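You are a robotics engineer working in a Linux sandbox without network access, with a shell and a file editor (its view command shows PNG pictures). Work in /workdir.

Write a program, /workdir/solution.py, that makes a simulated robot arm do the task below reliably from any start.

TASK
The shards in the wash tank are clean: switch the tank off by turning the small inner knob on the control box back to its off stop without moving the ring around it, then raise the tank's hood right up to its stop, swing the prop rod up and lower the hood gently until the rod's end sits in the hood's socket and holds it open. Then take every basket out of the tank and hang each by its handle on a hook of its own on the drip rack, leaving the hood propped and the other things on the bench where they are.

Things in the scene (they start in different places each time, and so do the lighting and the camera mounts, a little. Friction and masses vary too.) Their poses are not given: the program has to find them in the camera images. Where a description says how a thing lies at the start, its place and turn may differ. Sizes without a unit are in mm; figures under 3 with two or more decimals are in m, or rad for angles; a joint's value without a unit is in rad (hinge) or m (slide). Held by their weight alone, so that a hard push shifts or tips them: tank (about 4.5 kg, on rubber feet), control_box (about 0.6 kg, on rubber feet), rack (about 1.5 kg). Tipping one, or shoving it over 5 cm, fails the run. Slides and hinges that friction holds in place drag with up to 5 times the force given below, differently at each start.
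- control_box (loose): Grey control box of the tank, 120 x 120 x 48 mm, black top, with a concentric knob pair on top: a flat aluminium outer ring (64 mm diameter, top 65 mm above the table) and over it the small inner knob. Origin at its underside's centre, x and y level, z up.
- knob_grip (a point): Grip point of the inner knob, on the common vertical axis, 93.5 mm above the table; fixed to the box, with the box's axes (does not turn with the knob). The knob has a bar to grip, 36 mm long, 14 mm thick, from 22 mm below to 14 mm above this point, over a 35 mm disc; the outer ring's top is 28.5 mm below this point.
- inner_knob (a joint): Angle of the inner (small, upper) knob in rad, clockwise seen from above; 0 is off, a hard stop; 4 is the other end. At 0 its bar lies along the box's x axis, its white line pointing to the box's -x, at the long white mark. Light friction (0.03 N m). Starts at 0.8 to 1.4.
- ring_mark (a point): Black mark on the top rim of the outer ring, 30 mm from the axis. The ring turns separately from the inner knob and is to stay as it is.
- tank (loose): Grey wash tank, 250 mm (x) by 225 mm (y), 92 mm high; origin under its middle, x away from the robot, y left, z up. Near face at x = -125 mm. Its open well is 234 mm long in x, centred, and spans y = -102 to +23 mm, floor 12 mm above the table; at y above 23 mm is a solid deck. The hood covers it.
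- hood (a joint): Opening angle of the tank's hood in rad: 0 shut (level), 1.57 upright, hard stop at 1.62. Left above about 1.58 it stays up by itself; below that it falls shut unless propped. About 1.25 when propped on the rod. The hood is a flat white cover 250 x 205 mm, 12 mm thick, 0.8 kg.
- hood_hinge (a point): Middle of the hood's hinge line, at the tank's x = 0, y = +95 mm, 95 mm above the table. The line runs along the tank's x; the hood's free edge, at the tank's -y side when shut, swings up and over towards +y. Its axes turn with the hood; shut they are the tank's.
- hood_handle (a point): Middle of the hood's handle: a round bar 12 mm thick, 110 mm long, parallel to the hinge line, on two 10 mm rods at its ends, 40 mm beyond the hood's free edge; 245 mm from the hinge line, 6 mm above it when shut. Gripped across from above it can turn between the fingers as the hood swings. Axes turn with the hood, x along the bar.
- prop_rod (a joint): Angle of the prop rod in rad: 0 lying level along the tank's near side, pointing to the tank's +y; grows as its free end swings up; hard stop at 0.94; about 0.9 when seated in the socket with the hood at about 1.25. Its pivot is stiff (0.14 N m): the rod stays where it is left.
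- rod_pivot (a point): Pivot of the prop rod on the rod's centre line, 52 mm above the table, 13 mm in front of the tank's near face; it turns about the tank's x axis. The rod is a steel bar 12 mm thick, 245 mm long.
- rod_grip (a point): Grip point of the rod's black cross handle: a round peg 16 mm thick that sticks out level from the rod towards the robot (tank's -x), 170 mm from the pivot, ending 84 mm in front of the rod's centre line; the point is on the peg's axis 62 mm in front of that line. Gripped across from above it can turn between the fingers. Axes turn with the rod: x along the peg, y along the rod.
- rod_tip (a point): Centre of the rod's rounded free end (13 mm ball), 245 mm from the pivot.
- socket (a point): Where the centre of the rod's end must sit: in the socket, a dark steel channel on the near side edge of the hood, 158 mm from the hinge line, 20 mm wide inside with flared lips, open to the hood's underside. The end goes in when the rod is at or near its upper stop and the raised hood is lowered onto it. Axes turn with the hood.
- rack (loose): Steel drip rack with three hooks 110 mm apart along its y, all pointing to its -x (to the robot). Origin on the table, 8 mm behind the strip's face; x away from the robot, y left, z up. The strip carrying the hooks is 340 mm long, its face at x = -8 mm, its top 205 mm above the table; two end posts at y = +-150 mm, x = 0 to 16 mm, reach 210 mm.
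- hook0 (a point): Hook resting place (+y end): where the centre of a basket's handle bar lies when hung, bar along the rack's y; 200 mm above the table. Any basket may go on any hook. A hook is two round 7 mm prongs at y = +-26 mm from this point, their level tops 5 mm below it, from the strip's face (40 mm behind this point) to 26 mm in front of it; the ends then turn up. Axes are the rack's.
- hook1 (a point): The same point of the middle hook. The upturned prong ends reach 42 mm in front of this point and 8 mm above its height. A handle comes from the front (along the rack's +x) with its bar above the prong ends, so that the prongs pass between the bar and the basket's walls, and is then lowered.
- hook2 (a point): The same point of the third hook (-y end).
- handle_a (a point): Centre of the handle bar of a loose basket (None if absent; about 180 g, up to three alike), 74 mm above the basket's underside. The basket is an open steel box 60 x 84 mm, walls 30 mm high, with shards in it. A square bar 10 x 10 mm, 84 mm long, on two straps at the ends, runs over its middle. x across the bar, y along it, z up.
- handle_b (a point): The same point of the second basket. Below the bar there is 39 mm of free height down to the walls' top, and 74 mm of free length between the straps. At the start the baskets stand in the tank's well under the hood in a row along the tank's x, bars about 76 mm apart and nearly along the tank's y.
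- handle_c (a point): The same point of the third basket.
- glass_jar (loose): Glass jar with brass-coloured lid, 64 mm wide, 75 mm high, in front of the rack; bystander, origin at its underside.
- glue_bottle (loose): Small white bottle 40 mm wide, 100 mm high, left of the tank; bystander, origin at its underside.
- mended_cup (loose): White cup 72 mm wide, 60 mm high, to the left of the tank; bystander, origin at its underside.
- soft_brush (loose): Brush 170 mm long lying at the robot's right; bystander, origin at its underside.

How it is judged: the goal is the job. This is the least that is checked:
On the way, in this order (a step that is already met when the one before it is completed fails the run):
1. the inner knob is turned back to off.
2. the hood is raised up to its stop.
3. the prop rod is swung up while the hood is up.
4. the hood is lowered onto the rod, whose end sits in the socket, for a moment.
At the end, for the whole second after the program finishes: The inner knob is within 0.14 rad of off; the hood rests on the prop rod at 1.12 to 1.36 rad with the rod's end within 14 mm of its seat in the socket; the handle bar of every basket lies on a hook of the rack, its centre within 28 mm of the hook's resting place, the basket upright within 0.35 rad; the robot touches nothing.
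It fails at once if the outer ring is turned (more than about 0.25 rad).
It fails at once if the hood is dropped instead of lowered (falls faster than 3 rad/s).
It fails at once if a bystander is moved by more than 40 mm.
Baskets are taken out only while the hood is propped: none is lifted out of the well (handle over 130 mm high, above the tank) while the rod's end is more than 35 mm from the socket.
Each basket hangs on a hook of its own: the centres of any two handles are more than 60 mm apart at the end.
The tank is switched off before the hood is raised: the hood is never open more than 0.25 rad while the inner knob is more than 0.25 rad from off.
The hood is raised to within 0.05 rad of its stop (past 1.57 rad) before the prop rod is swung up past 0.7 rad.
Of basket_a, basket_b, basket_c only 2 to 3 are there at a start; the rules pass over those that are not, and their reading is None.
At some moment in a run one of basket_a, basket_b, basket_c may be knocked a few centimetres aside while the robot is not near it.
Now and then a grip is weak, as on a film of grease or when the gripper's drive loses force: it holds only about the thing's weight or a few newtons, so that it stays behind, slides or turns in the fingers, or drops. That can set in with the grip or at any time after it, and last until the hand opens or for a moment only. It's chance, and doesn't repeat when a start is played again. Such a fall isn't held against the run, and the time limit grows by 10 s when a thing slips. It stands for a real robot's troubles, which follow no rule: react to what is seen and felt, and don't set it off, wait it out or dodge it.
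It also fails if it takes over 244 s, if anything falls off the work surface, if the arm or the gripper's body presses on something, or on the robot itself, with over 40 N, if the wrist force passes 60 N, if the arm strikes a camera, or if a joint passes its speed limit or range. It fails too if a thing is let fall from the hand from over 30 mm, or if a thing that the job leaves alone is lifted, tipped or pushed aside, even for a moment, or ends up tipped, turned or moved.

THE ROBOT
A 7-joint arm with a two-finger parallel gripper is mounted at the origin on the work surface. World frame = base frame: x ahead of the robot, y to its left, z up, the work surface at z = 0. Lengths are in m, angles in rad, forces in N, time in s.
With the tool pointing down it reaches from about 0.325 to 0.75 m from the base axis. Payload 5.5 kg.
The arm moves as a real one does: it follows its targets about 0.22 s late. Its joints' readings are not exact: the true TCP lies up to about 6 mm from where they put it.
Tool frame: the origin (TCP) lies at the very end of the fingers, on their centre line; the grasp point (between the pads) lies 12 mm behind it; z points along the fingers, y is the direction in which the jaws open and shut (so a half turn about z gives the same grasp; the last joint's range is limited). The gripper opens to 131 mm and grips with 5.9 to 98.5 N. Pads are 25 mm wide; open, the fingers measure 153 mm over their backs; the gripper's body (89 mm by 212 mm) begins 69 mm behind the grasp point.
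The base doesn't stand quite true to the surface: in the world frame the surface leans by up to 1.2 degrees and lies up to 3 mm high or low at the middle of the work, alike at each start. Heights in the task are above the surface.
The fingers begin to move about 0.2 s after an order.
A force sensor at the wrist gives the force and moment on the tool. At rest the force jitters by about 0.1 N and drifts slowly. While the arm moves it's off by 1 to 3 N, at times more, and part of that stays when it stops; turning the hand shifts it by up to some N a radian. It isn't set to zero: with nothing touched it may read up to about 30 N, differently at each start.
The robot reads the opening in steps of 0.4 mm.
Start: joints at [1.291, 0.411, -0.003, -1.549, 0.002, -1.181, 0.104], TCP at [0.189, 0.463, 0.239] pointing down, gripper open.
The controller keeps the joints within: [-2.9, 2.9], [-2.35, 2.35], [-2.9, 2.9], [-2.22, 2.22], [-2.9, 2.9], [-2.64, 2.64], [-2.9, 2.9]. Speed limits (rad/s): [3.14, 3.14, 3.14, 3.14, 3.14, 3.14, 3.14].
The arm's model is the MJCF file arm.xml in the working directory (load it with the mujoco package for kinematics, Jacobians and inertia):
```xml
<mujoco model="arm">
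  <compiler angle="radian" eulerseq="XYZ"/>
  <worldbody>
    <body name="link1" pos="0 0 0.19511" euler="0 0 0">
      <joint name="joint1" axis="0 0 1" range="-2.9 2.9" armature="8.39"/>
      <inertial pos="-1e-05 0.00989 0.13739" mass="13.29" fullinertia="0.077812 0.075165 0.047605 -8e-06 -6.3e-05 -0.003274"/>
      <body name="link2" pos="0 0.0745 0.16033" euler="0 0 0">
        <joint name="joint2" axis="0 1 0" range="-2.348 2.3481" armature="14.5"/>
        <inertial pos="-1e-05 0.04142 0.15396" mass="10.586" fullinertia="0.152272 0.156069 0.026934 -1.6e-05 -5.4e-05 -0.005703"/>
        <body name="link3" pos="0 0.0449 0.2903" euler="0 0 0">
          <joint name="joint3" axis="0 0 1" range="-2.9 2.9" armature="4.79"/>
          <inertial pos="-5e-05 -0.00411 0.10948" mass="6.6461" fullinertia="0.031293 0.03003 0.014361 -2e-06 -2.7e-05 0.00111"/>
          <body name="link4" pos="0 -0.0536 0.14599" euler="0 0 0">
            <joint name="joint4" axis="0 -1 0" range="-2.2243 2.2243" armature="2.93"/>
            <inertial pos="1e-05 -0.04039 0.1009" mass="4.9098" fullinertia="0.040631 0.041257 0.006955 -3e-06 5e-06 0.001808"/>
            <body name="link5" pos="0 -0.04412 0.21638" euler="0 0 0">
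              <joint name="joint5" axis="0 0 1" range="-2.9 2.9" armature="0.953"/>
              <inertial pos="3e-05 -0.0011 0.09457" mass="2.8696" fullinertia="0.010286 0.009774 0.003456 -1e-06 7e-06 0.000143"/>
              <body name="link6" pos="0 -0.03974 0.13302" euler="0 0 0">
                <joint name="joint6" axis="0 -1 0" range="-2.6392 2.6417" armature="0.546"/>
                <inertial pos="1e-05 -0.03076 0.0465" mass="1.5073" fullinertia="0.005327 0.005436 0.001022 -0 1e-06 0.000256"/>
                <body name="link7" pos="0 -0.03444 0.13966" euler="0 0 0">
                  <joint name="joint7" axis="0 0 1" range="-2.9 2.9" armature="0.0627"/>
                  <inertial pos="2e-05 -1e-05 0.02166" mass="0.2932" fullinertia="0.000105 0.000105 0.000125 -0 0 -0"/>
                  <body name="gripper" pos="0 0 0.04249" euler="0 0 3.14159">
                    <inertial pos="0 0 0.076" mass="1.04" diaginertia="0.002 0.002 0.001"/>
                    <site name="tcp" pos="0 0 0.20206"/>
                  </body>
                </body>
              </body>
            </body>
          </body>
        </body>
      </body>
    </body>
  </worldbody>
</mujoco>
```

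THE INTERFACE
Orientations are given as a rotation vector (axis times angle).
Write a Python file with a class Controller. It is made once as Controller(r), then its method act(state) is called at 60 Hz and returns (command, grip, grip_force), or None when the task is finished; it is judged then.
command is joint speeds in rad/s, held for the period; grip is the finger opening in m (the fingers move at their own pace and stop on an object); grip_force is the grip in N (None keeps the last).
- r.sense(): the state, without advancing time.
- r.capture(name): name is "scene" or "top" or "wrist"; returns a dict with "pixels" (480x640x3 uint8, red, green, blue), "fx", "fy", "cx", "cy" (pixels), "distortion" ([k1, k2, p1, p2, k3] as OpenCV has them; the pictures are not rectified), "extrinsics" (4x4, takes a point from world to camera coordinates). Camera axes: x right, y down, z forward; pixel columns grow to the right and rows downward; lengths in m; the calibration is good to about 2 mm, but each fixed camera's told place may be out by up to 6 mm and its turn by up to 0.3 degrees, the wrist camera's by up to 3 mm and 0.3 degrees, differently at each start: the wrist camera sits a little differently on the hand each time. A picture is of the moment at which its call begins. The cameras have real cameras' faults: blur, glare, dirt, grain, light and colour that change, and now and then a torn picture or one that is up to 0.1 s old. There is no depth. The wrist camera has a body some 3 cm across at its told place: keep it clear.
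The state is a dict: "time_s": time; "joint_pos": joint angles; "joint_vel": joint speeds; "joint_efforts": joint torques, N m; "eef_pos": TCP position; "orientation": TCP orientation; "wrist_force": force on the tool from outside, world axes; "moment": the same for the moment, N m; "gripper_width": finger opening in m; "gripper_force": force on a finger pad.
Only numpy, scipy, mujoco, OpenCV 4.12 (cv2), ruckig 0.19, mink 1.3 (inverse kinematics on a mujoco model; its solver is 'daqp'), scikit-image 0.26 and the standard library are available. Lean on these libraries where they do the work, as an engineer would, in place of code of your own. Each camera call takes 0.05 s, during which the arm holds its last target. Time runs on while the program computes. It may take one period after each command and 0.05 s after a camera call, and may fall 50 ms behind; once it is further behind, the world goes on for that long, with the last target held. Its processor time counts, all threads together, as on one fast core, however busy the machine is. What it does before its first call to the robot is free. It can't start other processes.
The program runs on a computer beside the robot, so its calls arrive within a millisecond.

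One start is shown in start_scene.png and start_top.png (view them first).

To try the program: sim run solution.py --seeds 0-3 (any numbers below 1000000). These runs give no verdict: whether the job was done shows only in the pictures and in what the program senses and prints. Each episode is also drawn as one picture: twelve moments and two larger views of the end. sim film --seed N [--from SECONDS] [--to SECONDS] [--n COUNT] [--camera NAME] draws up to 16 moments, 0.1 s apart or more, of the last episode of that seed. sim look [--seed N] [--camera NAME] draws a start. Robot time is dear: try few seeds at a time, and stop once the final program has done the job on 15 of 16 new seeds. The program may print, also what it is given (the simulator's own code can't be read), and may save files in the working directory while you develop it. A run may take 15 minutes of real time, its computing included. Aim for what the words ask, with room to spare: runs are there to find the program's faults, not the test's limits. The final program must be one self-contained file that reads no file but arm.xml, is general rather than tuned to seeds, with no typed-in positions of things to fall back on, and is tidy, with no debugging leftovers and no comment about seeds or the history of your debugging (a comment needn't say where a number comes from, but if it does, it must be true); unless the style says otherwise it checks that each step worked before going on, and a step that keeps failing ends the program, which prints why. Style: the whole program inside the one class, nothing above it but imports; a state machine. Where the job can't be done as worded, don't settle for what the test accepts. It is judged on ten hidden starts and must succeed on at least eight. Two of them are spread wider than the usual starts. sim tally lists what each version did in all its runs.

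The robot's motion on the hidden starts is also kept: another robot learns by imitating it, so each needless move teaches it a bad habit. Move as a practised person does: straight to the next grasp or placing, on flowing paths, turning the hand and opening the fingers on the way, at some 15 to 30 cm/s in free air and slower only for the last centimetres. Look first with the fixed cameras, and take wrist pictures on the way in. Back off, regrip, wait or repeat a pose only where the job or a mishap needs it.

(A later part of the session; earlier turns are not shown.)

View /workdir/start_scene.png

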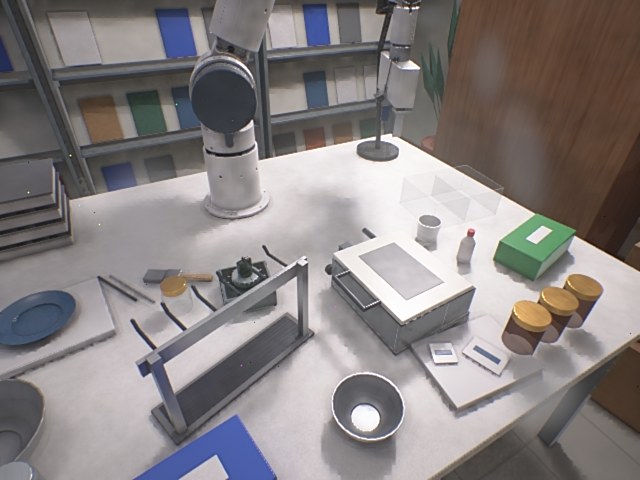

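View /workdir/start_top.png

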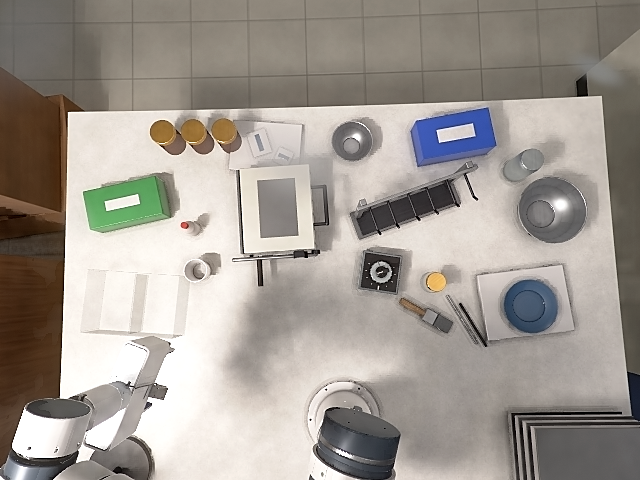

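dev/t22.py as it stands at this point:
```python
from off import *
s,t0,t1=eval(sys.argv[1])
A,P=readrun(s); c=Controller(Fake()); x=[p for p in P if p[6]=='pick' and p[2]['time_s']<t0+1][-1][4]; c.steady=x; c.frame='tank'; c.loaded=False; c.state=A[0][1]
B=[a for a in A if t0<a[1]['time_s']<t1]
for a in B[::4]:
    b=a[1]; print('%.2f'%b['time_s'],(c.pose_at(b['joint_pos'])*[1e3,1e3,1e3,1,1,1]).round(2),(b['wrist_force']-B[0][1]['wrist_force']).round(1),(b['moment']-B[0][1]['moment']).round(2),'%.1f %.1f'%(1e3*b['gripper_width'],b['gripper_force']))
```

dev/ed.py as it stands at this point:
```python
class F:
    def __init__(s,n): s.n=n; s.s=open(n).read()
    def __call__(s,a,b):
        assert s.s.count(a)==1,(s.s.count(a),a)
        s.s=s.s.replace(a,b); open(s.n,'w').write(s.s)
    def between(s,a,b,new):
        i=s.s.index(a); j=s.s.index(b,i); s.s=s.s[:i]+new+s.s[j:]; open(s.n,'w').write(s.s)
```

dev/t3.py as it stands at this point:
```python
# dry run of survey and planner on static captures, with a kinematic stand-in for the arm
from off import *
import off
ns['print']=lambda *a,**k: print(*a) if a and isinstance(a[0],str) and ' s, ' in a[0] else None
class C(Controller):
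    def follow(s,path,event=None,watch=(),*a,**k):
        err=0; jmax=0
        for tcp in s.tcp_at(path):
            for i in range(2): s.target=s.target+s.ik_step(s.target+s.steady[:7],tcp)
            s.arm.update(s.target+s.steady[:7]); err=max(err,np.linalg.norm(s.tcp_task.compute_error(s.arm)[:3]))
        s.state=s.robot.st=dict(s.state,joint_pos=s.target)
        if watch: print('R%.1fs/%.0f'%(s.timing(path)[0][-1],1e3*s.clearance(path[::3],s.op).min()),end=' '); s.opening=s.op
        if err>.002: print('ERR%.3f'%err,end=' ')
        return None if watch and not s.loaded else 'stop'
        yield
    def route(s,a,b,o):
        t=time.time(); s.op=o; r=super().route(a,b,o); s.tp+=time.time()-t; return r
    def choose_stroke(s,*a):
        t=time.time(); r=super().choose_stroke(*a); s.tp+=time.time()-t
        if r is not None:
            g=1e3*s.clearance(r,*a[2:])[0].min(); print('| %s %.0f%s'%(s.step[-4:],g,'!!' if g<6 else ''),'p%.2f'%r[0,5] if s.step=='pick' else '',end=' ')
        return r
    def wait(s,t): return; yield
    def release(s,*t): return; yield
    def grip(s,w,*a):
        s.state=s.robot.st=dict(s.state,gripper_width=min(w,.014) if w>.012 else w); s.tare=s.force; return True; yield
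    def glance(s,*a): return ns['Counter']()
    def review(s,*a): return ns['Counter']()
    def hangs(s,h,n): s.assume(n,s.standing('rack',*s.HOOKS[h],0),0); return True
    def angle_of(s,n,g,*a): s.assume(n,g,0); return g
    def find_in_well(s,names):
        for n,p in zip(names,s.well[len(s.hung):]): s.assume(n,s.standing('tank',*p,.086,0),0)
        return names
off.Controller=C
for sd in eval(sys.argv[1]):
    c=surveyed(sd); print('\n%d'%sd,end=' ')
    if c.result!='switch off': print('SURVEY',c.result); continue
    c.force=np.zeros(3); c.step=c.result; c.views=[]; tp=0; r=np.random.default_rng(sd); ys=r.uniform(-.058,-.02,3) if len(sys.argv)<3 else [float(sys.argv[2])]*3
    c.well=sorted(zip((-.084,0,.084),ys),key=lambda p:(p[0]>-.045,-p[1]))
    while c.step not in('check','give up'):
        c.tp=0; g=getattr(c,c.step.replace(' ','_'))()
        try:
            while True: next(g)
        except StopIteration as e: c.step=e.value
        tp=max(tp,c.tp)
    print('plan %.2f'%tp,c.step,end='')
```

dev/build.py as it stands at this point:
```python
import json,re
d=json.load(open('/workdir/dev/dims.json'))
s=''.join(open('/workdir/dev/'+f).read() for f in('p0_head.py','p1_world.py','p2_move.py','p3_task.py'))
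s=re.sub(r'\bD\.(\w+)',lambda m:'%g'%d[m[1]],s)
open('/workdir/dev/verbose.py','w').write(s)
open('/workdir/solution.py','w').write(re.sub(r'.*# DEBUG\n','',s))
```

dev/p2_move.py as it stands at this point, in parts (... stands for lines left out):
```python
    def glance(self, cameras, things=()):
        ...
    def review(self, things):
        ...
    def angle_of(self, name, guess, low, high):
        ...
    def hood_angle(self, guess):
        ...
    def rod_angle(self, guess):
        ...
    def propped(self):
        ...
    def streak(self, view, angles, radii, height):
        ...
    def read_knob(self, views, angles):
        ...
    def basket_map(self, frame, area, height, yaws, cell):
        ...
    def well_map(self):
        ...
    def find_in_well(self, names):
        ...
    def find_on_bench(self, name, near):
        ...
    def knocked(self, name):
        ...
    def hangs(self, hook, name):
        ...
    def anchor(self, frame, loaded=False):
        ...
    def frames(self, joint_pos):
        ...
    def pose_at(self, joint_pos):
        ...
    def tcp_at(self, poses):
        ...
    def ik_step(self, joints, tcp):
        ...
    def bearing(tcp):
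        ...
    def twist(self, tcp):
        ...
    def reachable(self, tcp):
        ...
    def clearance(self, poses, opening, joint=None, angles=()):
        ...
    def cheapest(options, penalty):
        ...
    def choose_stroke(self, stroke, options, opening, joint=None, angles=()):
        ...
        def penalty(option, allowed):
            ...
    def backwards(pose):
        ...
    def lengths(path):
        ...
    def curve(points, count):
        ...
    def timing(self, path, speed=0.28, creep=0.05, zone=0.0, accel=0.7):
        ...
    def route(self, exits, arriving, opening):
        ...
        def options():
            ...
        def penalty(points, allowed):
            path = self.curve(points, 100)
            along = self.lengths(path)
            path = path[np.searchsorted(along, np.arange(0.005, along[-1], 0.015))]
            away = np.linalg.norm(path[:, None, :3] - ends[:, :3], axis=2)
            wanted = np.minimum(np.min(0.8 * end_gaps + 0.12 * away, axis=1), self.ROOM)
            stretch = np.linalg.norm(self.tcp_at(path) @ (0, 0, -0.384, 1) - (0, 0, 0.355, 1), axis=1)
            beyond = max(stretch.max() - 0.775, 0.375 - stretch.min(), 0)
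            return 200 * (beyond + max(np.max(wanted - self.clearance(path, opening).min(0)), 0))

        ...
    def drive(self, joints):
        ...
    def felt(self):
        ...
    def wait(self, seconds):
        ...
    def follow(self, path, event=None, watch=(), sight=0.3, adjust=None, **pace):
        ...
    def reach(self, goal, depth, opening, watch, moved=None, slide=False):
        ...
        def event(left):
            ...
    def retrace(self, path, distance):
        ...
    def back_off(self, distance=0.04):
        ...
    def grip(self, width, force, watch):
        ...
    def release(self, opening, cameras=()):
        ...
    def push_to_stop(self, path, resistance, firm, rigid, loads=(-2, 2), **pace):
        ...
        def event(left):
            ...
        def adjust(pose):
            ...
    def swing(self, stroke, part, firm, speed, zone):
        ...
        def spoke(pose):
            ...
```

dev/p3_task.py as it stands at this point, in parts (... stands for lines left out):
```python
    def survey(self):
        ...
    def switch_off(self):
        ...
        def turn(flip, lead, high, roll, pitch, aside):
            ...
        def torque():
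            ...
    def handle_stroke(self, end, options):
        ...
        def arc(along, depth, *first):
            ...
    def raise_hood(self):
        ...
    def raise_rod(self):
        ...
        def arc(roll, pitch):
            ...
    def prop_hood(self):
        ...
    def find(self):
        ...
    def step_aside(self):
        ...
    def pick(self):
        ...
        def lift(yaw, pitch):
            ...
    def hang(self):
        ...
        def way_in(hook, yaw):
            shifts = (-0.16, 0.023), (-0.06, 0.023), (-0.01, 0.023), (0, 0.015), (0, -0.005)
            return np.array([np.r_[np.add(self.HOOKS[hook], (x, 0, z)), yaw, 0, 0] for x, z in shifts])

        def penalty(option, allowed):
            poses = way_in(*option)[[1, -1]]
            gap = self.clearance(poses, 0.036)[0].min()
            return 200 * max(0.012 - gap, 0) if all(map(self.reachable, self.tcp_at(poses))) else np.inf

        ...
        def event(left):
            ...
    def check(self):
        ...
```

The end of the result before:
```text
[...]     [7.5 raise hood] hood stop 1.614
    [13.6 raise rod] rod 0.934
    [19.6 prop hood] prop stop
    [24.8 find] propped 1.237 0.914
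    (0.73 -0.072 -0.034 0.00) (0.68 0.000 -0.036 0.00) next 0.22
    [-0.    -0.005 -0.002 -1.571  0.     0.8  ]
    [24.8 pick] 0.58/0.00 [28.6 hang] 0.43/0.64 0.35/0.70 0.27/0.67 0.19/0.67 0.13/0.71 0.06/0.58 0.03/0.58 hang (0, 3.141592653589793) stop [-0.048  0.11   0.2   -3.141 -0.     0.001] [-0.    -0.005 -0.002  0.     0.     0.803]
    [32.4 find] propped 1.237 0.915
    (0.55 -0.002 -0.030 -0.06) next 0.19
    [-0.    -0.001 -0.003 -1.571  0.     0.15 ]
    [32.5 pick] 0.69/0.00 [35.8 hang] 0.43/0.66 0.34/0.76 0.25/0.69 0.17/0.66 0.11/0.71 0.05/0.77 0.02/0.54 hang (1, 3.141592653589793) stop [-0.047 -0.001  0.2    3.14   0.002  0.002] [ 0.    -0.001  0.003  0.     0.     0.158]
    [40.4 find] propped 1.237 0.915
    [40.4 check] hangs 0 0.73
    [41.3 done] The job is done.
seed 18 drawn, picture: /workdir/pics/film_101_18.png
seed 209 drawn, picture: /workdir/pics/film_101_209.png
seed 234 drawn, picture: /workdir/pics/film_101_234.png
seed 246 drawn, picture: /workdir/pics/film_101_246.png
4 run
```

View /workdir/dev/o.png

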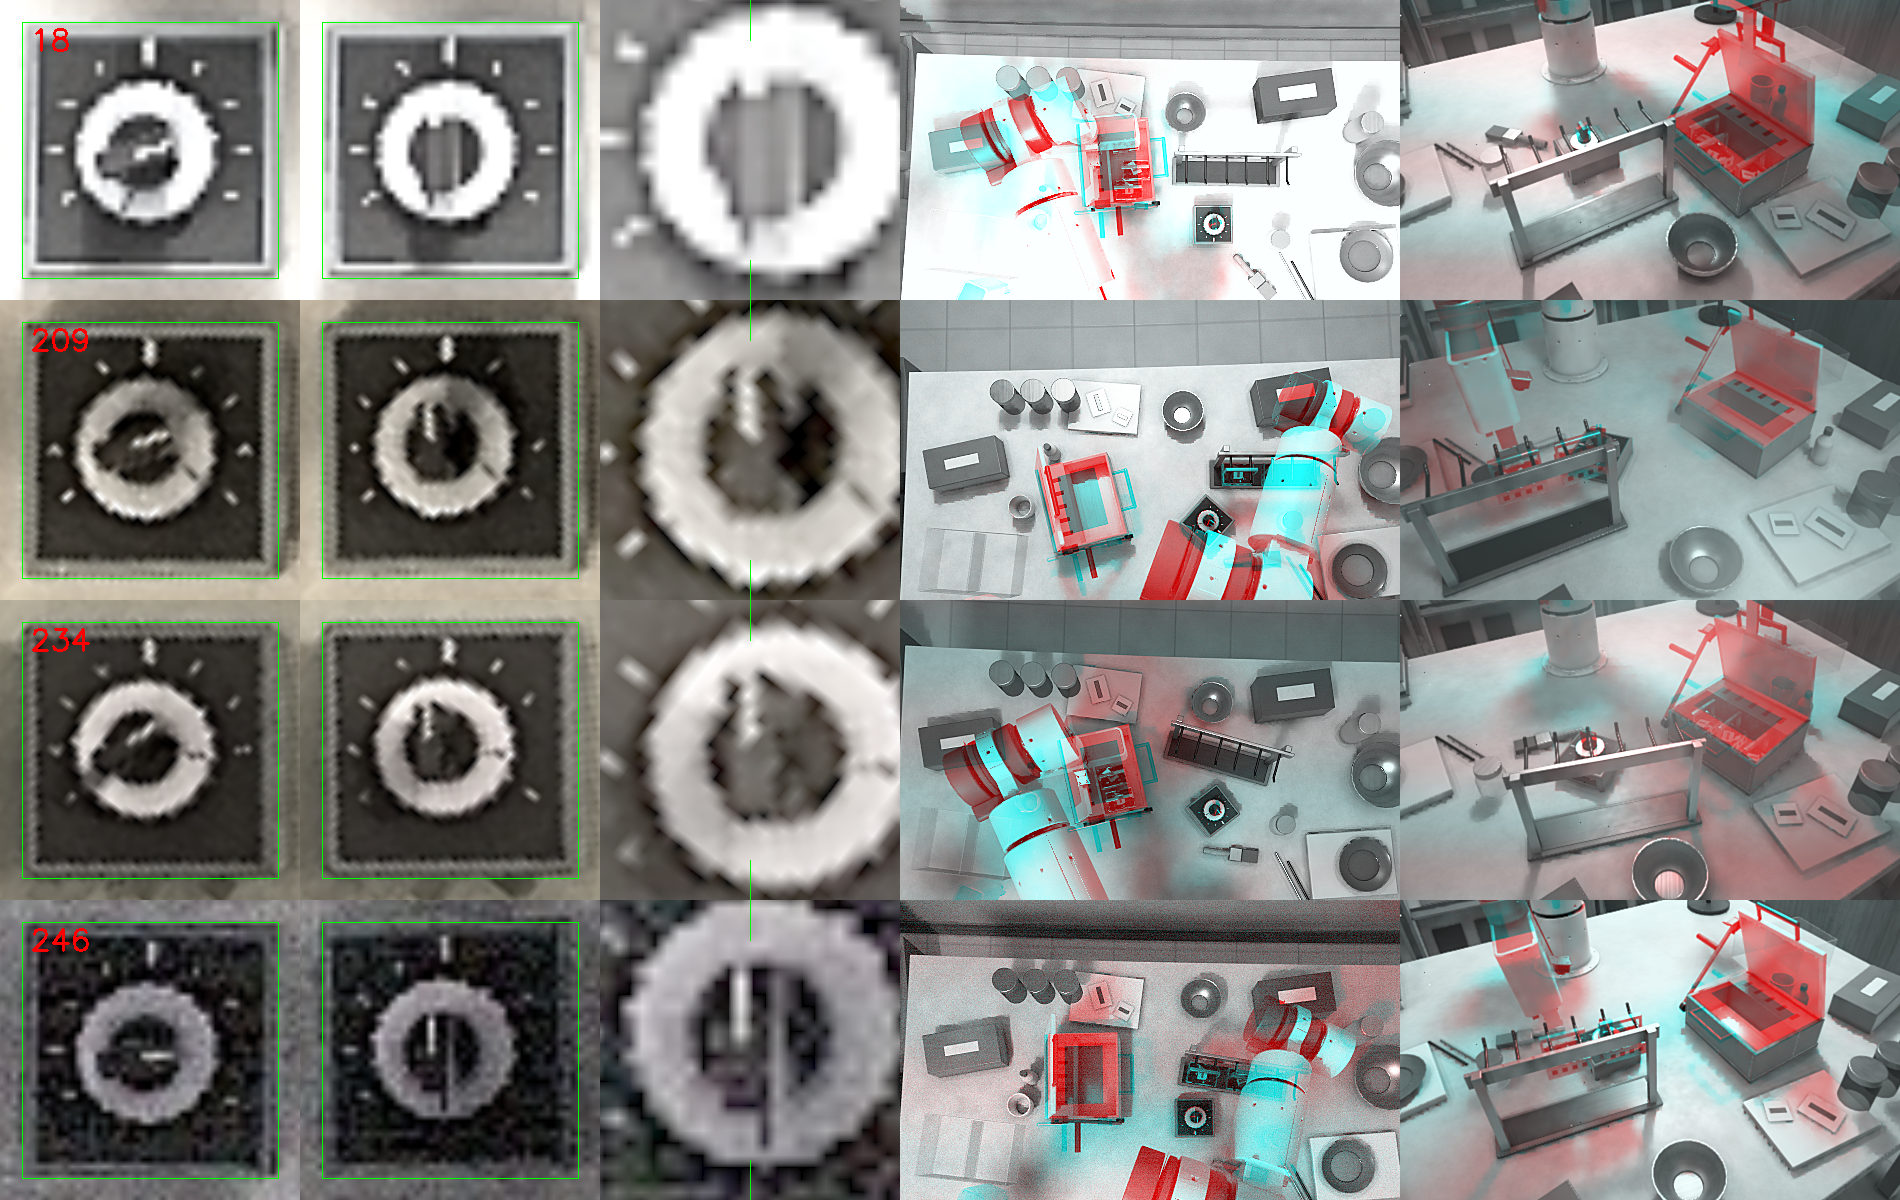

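```bash
cd /workdir/dev && echo "{}" > fault.txt; python t22.py "209,28.7,30.0"; grep -i -E "slip|weak|limit" log.txt | head; cd ..; sim tally | tail -20
```

```text
28.72 [-80.62 -46.98  86.46  -1.58  -0.     0.8 ] [0. 0. 0.] [0. 0. 0.] 36.0 0.0
28.83 [-80.78 -45.57  84.54  -1.58  -0.     0.8 ] [0.4 0.3 0.3] [-0.   -0.01 -0.01] 33.3 0.0
28.90 [-80.69 -45.32  84.16  -1.58  -0.     0.8 ] [0.2 0.1 0.1] [0.   0.   0.01] 21.4 0.0
28.97 [-80.65 -45.29  83.95  -1.58  -0.     0.8 ] [ 1.   0.2 -1.8] [-0.07 -0.07 -0.02] 10.0 30.0
29.18 [-80.62 -45.03  83.87  -1.58  -0.     0.8 ] [ 0.3 -0.7  1.6] [ 0.14  0.03 -0.  ] 10.0 16.9
29.24 [-80.64 -44.65  83.69  -1.58  -0.     0.8 ] [ 1.1 -0.4  0.5] [ 0.02 -0.03 -0.02] 10.0 6.2
29.31 [-80.69 -44.47  83.7   -1.58  -0.     0.8 ] [ 1.2 -0.4 -0.6] [-0.11 -0.06 -0.02] 10.0 5.9
29.38 [-80.82 -44.32  83.71  -1.58  -0.     0.8 ] [ 1.  -0.4  0.1] [ 0.   -0.05 -0.03] 10.0 5.9
29.44 [-81.36 -43.85  84.79  -1.58  -0.01   0.8 ] [ 1.  -0.1 -2.4] [-0.2  -0.12 -0.03] 10.0 5.9
29.51 [-81.72 -42.93  90.82  -1.58  -0.01   0.8 ] [ 0.3  0.7 -0.8] [-0.11 -0.05 -0.  ] 10.0 5.9
29.57 [-81.61 -43.09 100.2   -1.58  -0.01   0.8 ] [ 0.6  0.5 -1.3] [-0.11 -0.05  0.  ] 10.0 5.9
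29.64 [-81.43 -43.39 112.63  -1.58  -0.     0.8 ] [ 0.4  1.2 -0.2] [-0.04 -0.   -0.01] 4.6 0.0
29.71 [-81.93 -43.06 127.25  -1.58  -0.01   0.8 ] [-1.   1.7 -0.5] [-0.01 -0.03 -0.02] 1.1 0.0
29.77 [-82.42 -42.84 141.97  -1.58  -0.     0.8 ] [-0.4 -1.   2.4] [0.09 0.07 0.04] 0.4 0.0
29.84 [-81.46 -43.07 152.34  -1.58   0.     0.8 ] [ 0.3 -0.6  3. ] [ 0.13  0.01 -0.03] 0.4 0.0
29.91 [-81.15 -43.45 157.56  -1.58   0.     0.8 ] [ 0.8 -0.5  2.1] [ 0.06 -0.01 -0.02] 8.4 0.0
29.98 [-81.47 -43.68 159.62  -1.58  -0.     0.8 ] [ 0.2 -0.1  0.5] [ 0.04 -0.01  0.01] 22.2 0.0
  peaks (forces smoothed over 0.04 s; joint_speed as a share of its limit): {'wrist_N': 22.74, 'joint_speed': 0.35}
  peaks (forces smoothed over 0.04 s; joint_speed as a share of its limit): {'wrist_N': 24.96, 'joint_speed': 0.4}
    30.0 s, hang: the basket slipped from the fingers
  peaks (forces smoothed over 0.04 s; joint_speed as a share of its limit): {'wrist_N': 23.68, 'joint_speed': 0.59}
  peaks (forces smoothed over 0.04 s; joint_speed as a share of its limit): {'wrist_N': 20.95, 'joint_speed': 0.44}
version 1, dev/grab.py: 2 runs, on seeds 0-1; peak wrist force 0 N, highest fall 0 mm, largest shift of a thing to be left alone 0 mm
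version 2, dev/grab.py: 70 runs, on seeds 2-23,200-247; peak wrist force 0 N, highest fall 0 mm, largest shift of a thing to be left alone 0 mm
version 3, dev/explore.py: 1 runs, on seeds 3; peak wrist force 2 N, highest fall 0 mm, largest shift of a thing to be left alone 0 mm
version 4, dev/explore2.py: 2 runs, on seeds 1,20; peak wrist force 2 N, highest fall 0 mm, largest shift of a thing to be left alone 0 mm
version 5, dev/explore3.py: 1 runs, on seeds 11; peak wrist force 4 N, highest fall 0 mm, largest shift of a thing to be left alone 0 mm
version 6, dev/rec.py: 1 runs, on seeds 11; peak wrist force 28 N, highest fall 0 mm, largest shift of a thing to be left alone 1 mm
version 7, dev/rec.py: 1 runs, on seeds 11; peak wrist force 25 N, highest fall 0 mm, largest shift of a thing to be left alone 1 mm
version 8, dev/rec.py: 4 runs, on seeds 0-3; peak wrist force 22 N, highest fall 0 mm, largest shift of a thing to be left alone 3 mm
version 9, dev/rec.py: 8 runs, on seeds 2-3,12,15,18,20,22; peak wrist force 34 N, highest fall 0 mm, largest shift of a thing to be left alone 7 mm
version 10, dev/rec.py: 7 runs, on seeds 3,8,12,100-103; peak wrist force 32 N, highest fall 159 mm, largest shift of a thing to be left alone 7 mm
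version 11, dev/rec.py: 4 runs, on seeds 18,209,234,246; peak wrist force 25 N, highest fall 0 mm, largest shift of a thing to be left alone 2 mm
The program as it stands hasn't run.
```

```bash
cd /workdir/dev && sed 's/        if err>.002/        if s.loaded and len(s.hung)==2: g=s.clearance(path,s.op); print(); [print(p.round(3),(1e3*q).round(1)) for p,q in zip(path[::6],g.T[::6])]\n        if err>.002/' t3.py > t3b.py; python t3b.py "[227]" -0.018
```

```text

227 |  off 12  R3.4s/12 | hood 11  R2.3s/8 |  rod 20  R2.6s/6 | hood 20  R2.2s/10 | pick 8 p-0.75 R2.6s/0 R3.3s/-3 | pick 14 p0.25 R3.6s/-1 R3.8s/-3 | pick 13 p0.25 R2.6s/5 R5.1s/-6 
[ 0.21   0.303  0.086 -3.449  0.    -0.   ] [20. -1.]
[ 0.21   0.303  0.11  -3.449  0.    -0.   ] [20.  -0.5]
[ 0.21   0.303  0.133 -3.449  0.    -0.   ] [20.  -0.5]
[ 0.21   0.303  0.154 -3.449  0.    -0.   ] [19.8 -0.5]
[ 0.21   0.303  0.173 -3.449  0.    -0.   ] [13.8  8.6]
[ 0.209  0.303  0.19  -3.446  0.    -0.   ] [ 8.2 20. ]
[ 0.2    0.298  0.208 -3.388  0.    -0.   ] [10.6 20. ]
[ 0.178  0.287  0.227 -3.252  0.    -0.   ] [20. 20.]
[ 0.144  0.27   0.248 -3.04   0.    -0.   ] [20. 20.]
[ 0.097  0.248  0.269 -2.751  0.    -0.   ] [20. 20.]
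[ 0.041  0.219  0.292 -2.396  0.    -0.   ] [20. 20.]
[-0.011  0.183  0.315 -2.032  0.    -0.   ] [20. 20.]
[-0.058  0.142  0.338 -1.668  0.    -0.   ] [20. 20.]
[-0.098  0.094  0.361 -1.304  0.    -0.   ] [20. 20.]
[-0.132  0.041  0.384 -0.94   0.    -0.   ] [20. 20.]
[-0.158 -0.014  0.402 -0.6    0.    -0.   ] [20. 20.]
[-0.174 -0.056  0.406 -0.335  0.    -0.   ] [20. 20.]
[-0.179 -0.087  0.396 -0.146  0.    -0.   ] [20. 20.]
[-0.173 -0.104  0.371 -0.035  0.    -0.   ] [20. 20.]
[-0.157 -0.11   0.331  0.     0.     0.   ] [20. 20.]
[-0.137 -0.11   0.29   0.     0.     0.   ] [20. 17.]
[-0.119 -0.11   0.258  0.     0.     0.   ] [20. -4.]
[-0.104 -0.11   0.237  0.     0.     0.   ] [20. -4.]
[-0.091 -0.11   0.225  0.     0.     0.   ] [20.   6.7]
[-0.08  -0.11   0.223  0.     0.     0.   ] [20.   8.5]
[-0.071 -0.11   0.223  0.     0.     0.   ] [20.   8.5]
[-0.063 -0.11   0.222  0.     0.     0.   ] [20.   8.5]
[-0.058 -0.11   0.221  0.     0.     0.   ] [20.   8.5]
[-0.054 -0.11   0.22   0.     0.     0.   ] [20.   8.5]
[-0.052 -0.11   0.218  0.     0.     0.   ] [20.   8.5]
[-0.05  -0.11   0.215  0.     0.     0.   ] [20.   8.5]
[-0.049 -0.11   0.21   0.     0.     0.   ] [20.   8.5]
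[-0.048 -0.11   0.204  0.     0.     0.   ] [20.   4.6]
[-0.048 -0.11   0.196  0.     0.     0.   ] [20.  -2.9]
plan 0.42 check
```

```bash
cd /workdir/dev && python - <<'E'
from ed import F
m=F('p2_move.py')
m('''            return 200 * (beyond + max(np.max(wanted - self.clearance(path, opening).min(0)), 0))
''','''            gaps = self.clearance(path, opening).min(0)
            return 200 * beyond + np.sum(50 * np.maximum(wanted - gaps, 0) + 300 * np.maximum(np.minimum(wanted, 0) - gaps, 0))
''')
m('''            return 200 * beyond + np.sum(50 * np.maximum(wanted - gaps, 0) + 300 * np.maximum(np.minimum(wanted, 0) - gaps, 0))
''','''            return 200 * beyond + np.sum(np.maximum(wanted - gaps, 0) * np.where(gaps < 0.002, 200, 70))
''')
t=F('p3_task.py')
t('(-0.16, 0.023), (-0.06, 0.023), (-0.01','(-0.14, 0.023), (-0.11, 0.023), (-0.05, 0.023), (-0.01')
t('way_in(*option)[[1, -1]]','way_in(*option)[[2, -1]]')
s=open('t3.py').read()
s=s.replace("1e3*s.clearance(path[::3],s.op).min())","1e3*s.clearance(path[(s.lengths(path)>.085)&(s.lengths(path)<s.lengths(path)[-1]-.03)],s.op).min())")
open('t3.py','w').write(s)
E
python t3.py "list(range(200,248))+[8,12,17,18,20,22]" | sed 's/ R/ /g; s/|  rod 20 /|/'; python t3.py "[227,238,18]" -0.018
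```

```text

200 |  off 20  3.4s/16 | hood 13  2.1s/10 | 2.2s/17 | hood 20  2.2s/16 | pick 13 p0.60 2.7s/6 2.7s/8 | pick 12 p0.10 2.2s/14 3.1s/3 | pick 20 p0.00 2.4s/11 3.7s/8 plan 0.33 check
201 |  off 20  3.3s/16 | hood 20  1.9s/13 | 2.7s/9 | hood 20  2.2s/16 | pick 12 p0.80 2.7s/5 3.3s/8 | pick 17 p0.10 2.8s/16 3.7s/8 | pick 15 p0.10 3.1s/11 4.2s/8 plan 0.31 check
202 |  off 15  3.5s/16 | hood 13  2.0s/13 | 2.6s/12 | hood 20  2.2s/16 | pick 13 p0.45 2.6s/8 2.8s/8 | pick 15 p0.20 2.4s/10 3.4s/8 | pick 15 p0.05 2.8s/17 3.6s/8 plan 0.28 check
203 |  off 20  3.5s/16 | hood 20  2.1s/13 | 2.6s/17 | hood 20  2.2s/15 | pick 14 p0.70 2.8s/5 3.3s/8 | pick 12 p0.00 2.7s/14 3.6s/5 | pick 19 p0.00 3.1s/12 4.2s/8 plan 0.32 check
204 |  off 13  3.5s/13 | hood 20  1.9s/13 | 2.6s/12 | hood 20  2.2s/16 | pick 14 p0.55 2.7s/5 3.1s/8 | pick 12 p0.15 2.7s/17 3.6s/5 | pick 16 p0.15 3.1s/10 4.0s/8 plan 0.29 check
205 |  off 16  3.3s/16 | hood 20  2.0s/13 | 2.6s/12 | hood 20  2.2s/16 | pick 13 p0.75 2.7s/5 3.3s/8 | pick 15 p0.20 2.7s/9 3.9s/8 | pick 17 p0.00 2.9s/18 4.0s/8 plan 0.31 check
206 |  off 20  3.3s/16 | hood 20  2.0s/13 | 2.7s/9 | hood 20  2.2s/16 | pick 14 p0.75 2.7s/5 3.2s/8 | pick 15 p0.25 2.7s/9 3.8s/8 | pick 17 p0.05 3.0s/18 4.0s/8 plan 0.28 check
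207 |  off 12  3.3s/16 | hood 12  2.2s/11 | 2.6s/12 | hood 20  2.2s/16 | pick 12 p0.40 2.6s/8 2.7s/8 | pick 13 p0.20 2.3s/9 3.6s/6 | pick 13 p0.05 2.7s/17 3.7s/4 plan 0.28 check
208 |  off 20  3.4s/16 | hood 11  2.1s/12 | 2.6s/12 | hood 20  2.2s/16 | pick 13 p0.80 2.8s/6 2.8s/8 | pick 17 p0.15 2.3s/6 3.1s/8 | pick 15 p0.00 2.7s/12 3.7s/8 plan 0.31 check
209 |  off 2!!  3.2s/20 | hood 20  2.0s/13 | 2.6s/12 | hood 20  2.2s/16 | pick 12 p0.40 2.6s/8 3.3s/8 | pick 14 p0.15 2.8s/10 3.9s/8 | pick 15 p0.10 3.1s/17 4.1s/8 plan 0.52 check
210 |  off 20  3.3s/16 | hood 20  2.0s/13 | 2.6s/12 | hood 20  2.2s/16 | pick 13 p0.65 2.7s/6 3.4s/8 | pick 17 p0.15 2.9s/16 3.7s/8 | pick 13 p0.05 3.2s/12 4.2s/8 plan 0.29 check
211 |  off 20  3.4s/16 | hood 20  2.0s/13 | 2.6s/12 | hood 20  2.2s/16 | pick 13 p0.50 2.6s/5 3.2s/8 | pick 17 p0.05 2.7s/17 3.6s/8 | pick 15 p0.00 3.1s/12 4.1s/8 plan 0.31 check
212 |  off 20  3.3s/16 | hood 20  2.0s/13 | 2.6s/12 | hood 20  2.2s/16 | pick 13 p0.55 2.7s/5 2.9s/8 | pick 16 p0.10 2.5s/11 3.7s/8 | pick 14 p0.00 2.7s/18 3.8s/7 plan 0.26 check
213 |  off 20  3.4s/16 | hood 20  2.2s/13 | 2.6s/12 | hood 20  2.2s/16 | pick 13 p0.60 2.7s/6 3.1s/8 | pick 16 p0.15 2.8s/17 3.5s/8 | pick 13 p0.05 3.1s/12 4.0s/8 plan 0.28 check
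214 |  off 20  3.3s/16 | hood 20  1.9s/13 | 2.6s/12 | hood 20  2.2s/16 | pick 15 p0.35 2.6s/7 3.4s/8 | pick 16 p0.05 2.9s/17 3.8s/8 | pick 20 p0.00 3.3s/12 4.3s/8 plan 0.31 check
215 |  off 20  3.7s/16 | hood 9  2.1s/12 | 2.6s/12 | hood 20  2.2s/16 | pick 15 p0.80 2.8s/6 2.8s/8 | pick 15 p0.25 2.4s/9 3.3s/8 | pick 20 p0.00 2.7s/18 3.5s/8 plan 0.29 check
216 |  off 20  3.5s/16 | hood 20  2.2s/13 | 2.7s/9 | hood 20  2.2s/16 | pick 12 p0.75 2.7s/5 3.6s/8 | pick 15 p0.15 2.7s/8 3.8s/6 | pick 15 p0.05 3.0s/12 4.3s/8 plan 0.36 check
217 |  off 20  3.5s/16 | hood 19  2.1s/10 | 2.2s/17 | hood 20  2.2s/16 | pick 12 p0.70 2.8s/5 2.8s/8 | pick 12 p0.15 2.3s/10 3.2s/6 | pick 16 p0.15 2.6s/17 3.5s/8 plan 0.29 check
218 |  off 20  3.4s/16 | hood 12  2.3s/9 | 2.7s/12 | hood 20  2.2s/16 | pick 10 p-0.75 2.7s/5 2.6s/8 | pick 16 p0.20 3.4s/9 3.4s/8 | pick 15 p0.10 2.6s/17 3.5s/5 plan 0.34 check
219 |  off 15  3.3s/20 | hood 20  1.8s/13 | 2.6s/12 | hood 20  2.2s/16 | pick 12 p0.60 2.7s/6 3.4s/8 | pick 15 p0.20 2.9s/9 3.9s/8 | pick 14 p0.00 3.2s/18 4.1s/8 plan 0.31 check
220 |  off 20  3.4s/16 | hood 20  2.1s/13 | 2.7s/9 | hood 20  2.2s/16 | pick 13 p0.75 2.7s/5 3.0s/8 | pick 12 p0.20 2.6s/9 3.5s/8 | pick 19 p0.00 2.8s/18 3.6s/8 plan 0.30 check
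221 |  off 17  3.3s/16 | hood 20  1.9s/13 | 2.6s/12 | hood 20  2.2s/16 | pick 13 p0.50 2.6s/5 3.1s/8 | pick 12 p0.20 2.6s/9 3.6s/6 | pick 16 p0.00 2.8s/18 3.8s/8 plan 0.33 check
222 |  off 11  3.7s/15 | hood 20  2.0s/13 | 2.6s/12 | hood 20  2.2s/16 | pick 13 p0.45 2.6s/8 2.9s/8 | pick 13 p0.15 2.5s/10 3.7s/6 | pick 16 p0.15 2.8s/17 3.8s/7 plan 0.33 check
223 |  off 20  3.3s/16 | hood 20  2.0s/13 | 2.7s/9 | hood 20  2.2s/16 | pick 13 p0.75 2.7s/5 3.0s/8 | pick 14 p0.15 2.5s/10 3.6s/8 | pick 16 p0.05 2.7s/18 3.7s/8 plan 0.31 check
224 |  off 15  3.5s/15 | hood 14  2.2s/11 | 2.6s/12 | hood 20  2.2s/16 | pick 14 p0.55 2.7s/5 2.9s/8 | pick 17 p0.15 2.4s/10 3.8s/8 | pick 16 p0.00 2.7s/18 3.7s/8 plan 0.30 check
225 |  off 20  3.5s/16 | hood 20  2.0s/13 | 2.6s/12 | hood 20  2.2s/16 | pick 14 p0.60 2.7s/6 2.9s/8 | pick 15 p0.25 2.6s/9 3.6s/8 | pick 15 p0.05 2.9s/17 3.8s/8 plan 0.30 check
226 |  off 15  3.5s/20 | hood 11  2.5s/8 | 2.7s/17 | hood 20  2.2s/16 | pick 10 p0.55 2.7s/5 3.2s/8 | pick 16 p0.25 2.4s/9 4.0s/8 | pick 17 p0.15 2.7s/17 3.7s/7 plan 0.30 check
227 |  off 12  3.4s/12 | hood 11  2.3s/12 | 2.6s/12 | hood 20  2.2s/16 | pick 12 p-0.50 2.6s/7 3.4s/8 | pick 13 p0.05 3.5s/15 4.2s/5 | pick 16 p0.00 2.5s/12 4.3s/8 plan 0.35 check
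228 |  off 19  3.8s/20 | hood 11  2.1s/13 | 2.6s/12 | hood 20  2.2s/16 | pick 13 p0.60 2.7s/6 2.9s/8 | pick 15 p0.10 2.4s/11 3.5s/8 | pick 14 p0.05 2.7s/17 3.6s/6 plan 0.28 check
229 |  off 19  3.6s/12 | hood 20  2.0s/13 | 2.6s/12 | hood 20  2.2s/15 | pick 13 p0.75 2.8s/5 3.1s/8 | pick 14 p0.20 2.7s/14 3.6s/5 | pick 20 p0.00 3.0s/12 4.1s/8 plan 0.31 check
230 |  off 11  3.7s/11 | hood 20  2.0s/13 | 2.6s/12 | hood 20  2.2s/16 | pick 14 p0.30 2.6s/7 3.2s/8 | pick 12 p0.20 2.5s/9 4.5s/7 | pick 12 p0.05 2.8s/17 3.9s/4 plan 0.31 check
231 |  off 20  3.5s/16 | hood 20  2.2s/13 | 2.7s/9 | hood 20  2.2s/16 | pick 13 p0.55 2.6s/5 3.2s/8 | pick 16 p0.20 2.6s/16 3.6s/7 | pick 17 p0.00 3.0s/12 4.0s/8 plan 0.34 check
232 |  off 20  3.5s/16 | hood 20  2.0s/13 | 2.7s/9 | hood 20  2.2s/16 | pick 12 p0.55 2.7s/5 3.2s/8 | pick 12 p0.10 2.6s/16 3.6s/3 | pick 13 p0.10 3.0s/10 4.1s/7 plan 0.34 check
233 |  off 10  3.6s/19 | hood 20  2.1s/13 | 2.6s/12 | hood 20  2.2s/16 | pick 15 p0.35 2.6s/7 3.1s/8 | pick 15 p0.10 2.5s/17 3.7s/6 | pick 18 p0.00 2.9s/12 4.3s/8 plan 0.63 check
234 |  off 13  3.3s/20 | hood 13  2.1s/10 | 2.2s/17 | hood 20  2.2s/16 | pick 11 p0.65 2.7s/7 2.5s/8 | pick 14 p0.05 2.2s/11 2.9s/6 | pick 12 p0.00 2.6s/12 3.5s/6 plan 0.31 check
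235 |  off 20  3.1s/16 | hood 20  1.8s/13 | 2.6s/12 | hood 20  2.2s/16 | pick 12 p0.50 2.6s/5 3.0s/8 | pick 20 p0.00 2.6s/18 3.3s/8 | pick 20 p0.00 2.9s/12 3.8s/8 plan 0.30 check
236 |  off 9  3.1s/16 | hood 20  1.9s/13 | 2.6s/12 | hood 20  2.2s/16 | pick 13 p0.70 2.8s/5 3.4s/8 | pick 18 p0.25 3.0s/9 3.9s/8 | pick 14 p0.00 3.2s/18 4.1s/8 plan 0.29 check
237 |  off 20  3.4s/16 | hood 15  2.2s/11 | 2.7s/9 | hood 20  2.2s/16 | pick 13 p0.50 2.6s/5 2.9s/8 | pick 15 p0.00 2.4s/12 4.0s/8 | pick 20 p0.00 2.7s/18 3.9s/8 plan 0.34 check
238 |  off 15  3.3s/13 | hood 16  2.3s/9 | 2.7s/17 | hood 20  2.2s/16 | pick 15 p-0.50 2.6s/6 3.3s/8 | pick 16 p0.25 3.6s/9 3.7s/8 | pick 16 p0.20 2.5s/16 4.8s/8 plan 0.43 check
239 |  off 20  3.4s/16 | hood 20  1.8s/13 | 2.6s/12 | hood 20  2.2s/16 | pick 14 p0.30 2.6s/7 3.6s/8 | pick 13 p0.15 3.0s/10 4.2s/7 | pick 16 p0.00 3.4s/18 4.4s/8 plan 0.30 check
240 |  off 20  3.4s/16 | hood 20  1.9s/13 | 2.6s/12 | hood 20  2.2s/16 | pick 13 p0.60 2.7s/6 3.4s/8 | pick 14 p0.00 3.1s/12 4.0s/8 | pick 20 p0.00 3.2s/18 4.2s/8 plan 0.30 check
241 |  off 13  3.1s/16 | hood 20  2.0s/13 | 2.6s/12 | hood 20  2.2s/16 | pick 14 p0.40 2.6s/8 3.8s/8 | pick 12 p0.15 3.1s/10 4.8s/8 | pick 12 p0.00 3.3s/18 4.6s/6 plan 0.35 check
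242 |  off 20  3.7s/16 | hood 20  1.9s/13 | 2.6s/12 | hood 20  2.2s/16 | pick 15 p0.35 2.6s/7 3.0s/8 | pick 16 p0.20 2.6s/16 3.5s/7 | pick 12 p0.05 3.1s/12 4.0s/7 plan 0.29 check
243 |  off 16  3.5s/16 | hood 12  2.5s/9 | 2.7s/12 | hood 20  2.2s/16 | pick 13 p-0.50 2.6s/7 2.5s/8 | pick 15 p0.20 3.2s/16 3.1s/6 | pick 15 p0.20 2.6s/9 3.7s/8 plan 0.33 check
244 |  off 20  3.5s/16 | hood 20  1.9s/13 | 2.6s/12 | hood 20  2.2s/16 | pick 15 p0.35 2.6s/7 3.0s/8 | pick 15 p0.05 2.5s/17 3.4s/8 | pick 15 p0.05 2.9s/11 3.9s/8 plan 0.31 check
245 |  off 20  3.6s/16 | hood 20  2.0s/13 | 2.6s/12 | hood 20  2.2s/16 | pick 15 p0.50 2.6s/6 3.0s/8 | pick 14 p0.05 2.5s/17 3.3s/7 | pick 18 p0.00 2.8s/12 3.8s/8 plan 0.30 check
246 |  off 6  3.3s/8 | hood 20  1.9s/13 | 2.7s/9 | hood 20  2.2s/16 | pick 13 p0.40 2.6s/8 2.9s/8 | pick 16 p0.20 2.4s/9 3.5s/8 | pick 13 p0.00 2.8s/18 3.8s/6 plan 0.29 check
247 |  off 10  3.4s/16 | hood 20  2.0s/13 | 2.6s/17 | hood 20  2.2s/15 | pick 12 p0.65 2.7s/6 3.3s/8 | pick 15 p0.15 2.7s/12 3.8s/6 | pick 17 p0.15 3.0s/10 4.4s/8 plan 0.34 check
8 |  off 20  3.9s/16 | hood 12  2.2s/7 | 2.2s/17 | hood 20  2.2s/16 | pick 14 p0.45 2.6s/8 2.7s/8 | pick 17 p0.25 2.2s/16 3.2s/8 | pick 16 p0.05 2.7s/12 3.9s/8 plan 0.34 check
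12 |  off 10  3.5s/20 | hood 12  2.2s/12 | 2.6s/17 | hood 20  2.2s/16 | pick 13 p0.40 2.6s/8 3.2s/8 | pick 13 p0.20 2.4s/15 3.5s/4 | pick 15 p0.00 2.8s/12 4.1s/8 plan 0.34 check
17 |  off 12  3.5s/12 | hood 12  2.0s/10 | 2.2s/17 | hood 20  2.2s/16 | pick 12 p0.70 2.8s/5 3.0s/8 | pick 13 p0.10 2.5s/11 4.0s/8 | pick 19 p0.00 2.6s/18 3.9s/8 plan 0.32 check
18 |  off 11  3.5s/20 | hood 11  2.6s/9 | 2.7s/12 | hood 20  2.2s/16 | pick 12 p-0.45 2.6s/8 2.6s/8 | pick 16 p0.15 3.4s/16 3.7s/7 | pick 12 p0.00 2.5s/12 4.3s/8 plan 0.34 check
20 |  off 14  3.7s/20 | hood 20  2.2s/11 | 2.6s/12 | hood 20  2.2s/16 | pick 12 p0.40 2.6s/8 2.7s/8 | pick 14 p0.05 2.3s/17 3.2s/7 | pick 18 p0.00 2.7s/12 3.8s/8 plan 0.30 check
22 |  off 20  3.8s/16 | hood 17  2.1s/10 | 2.2s/17 | hood 20  2.2s/16 | pick 13 p0.45 2.6s/8 2.6s/8 | pick 18 p0.00 2.1s/18 2.9s/8 | pick 19 p0.00 2.5s/12 3.7s/8 plan 0.32 check
227 |  off 12  R3.4s/12 | hood 11  R2.3s/12 |  rod 20  R2.6s/12 | hood 20  R2.2s/16 | pick 8 p-0.75 R2.7s/5 R3.8s/8 | pick 14 p0.25 R3.6s/16 R4.0s/7 | pick 13 p0.25 R2.6s/9 R5.2s/8 plan 0.38 check
238 |  off 15  R3.3s/13 | hood 16  R2.3s/9 |  rod 20  R2.7s/17 | hood 20  R2.2s/16 | pick 8 p-0.75 R2.7s/5 R3.2s/8 | pick 14 p0.25 R3.6s/10 R4.0s/6 | pick 13 p0.25 R2.5s/9 R5.3s/7 plan 0.43 check
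18 |  off 11  R3.5s/20 | hood 11  R2.6s/9 |  rod 20  R2.7s/12 | hood 20  R2.2s/16 | pick 6!! p-0.70 R2.6s/5 R3.0s/8 | pick 14 p0.25 R3.4s/13 R3.7s/7 | pick 13 p0.25 R2.6s/9 R4.3s/6 plan 0.34 check
```

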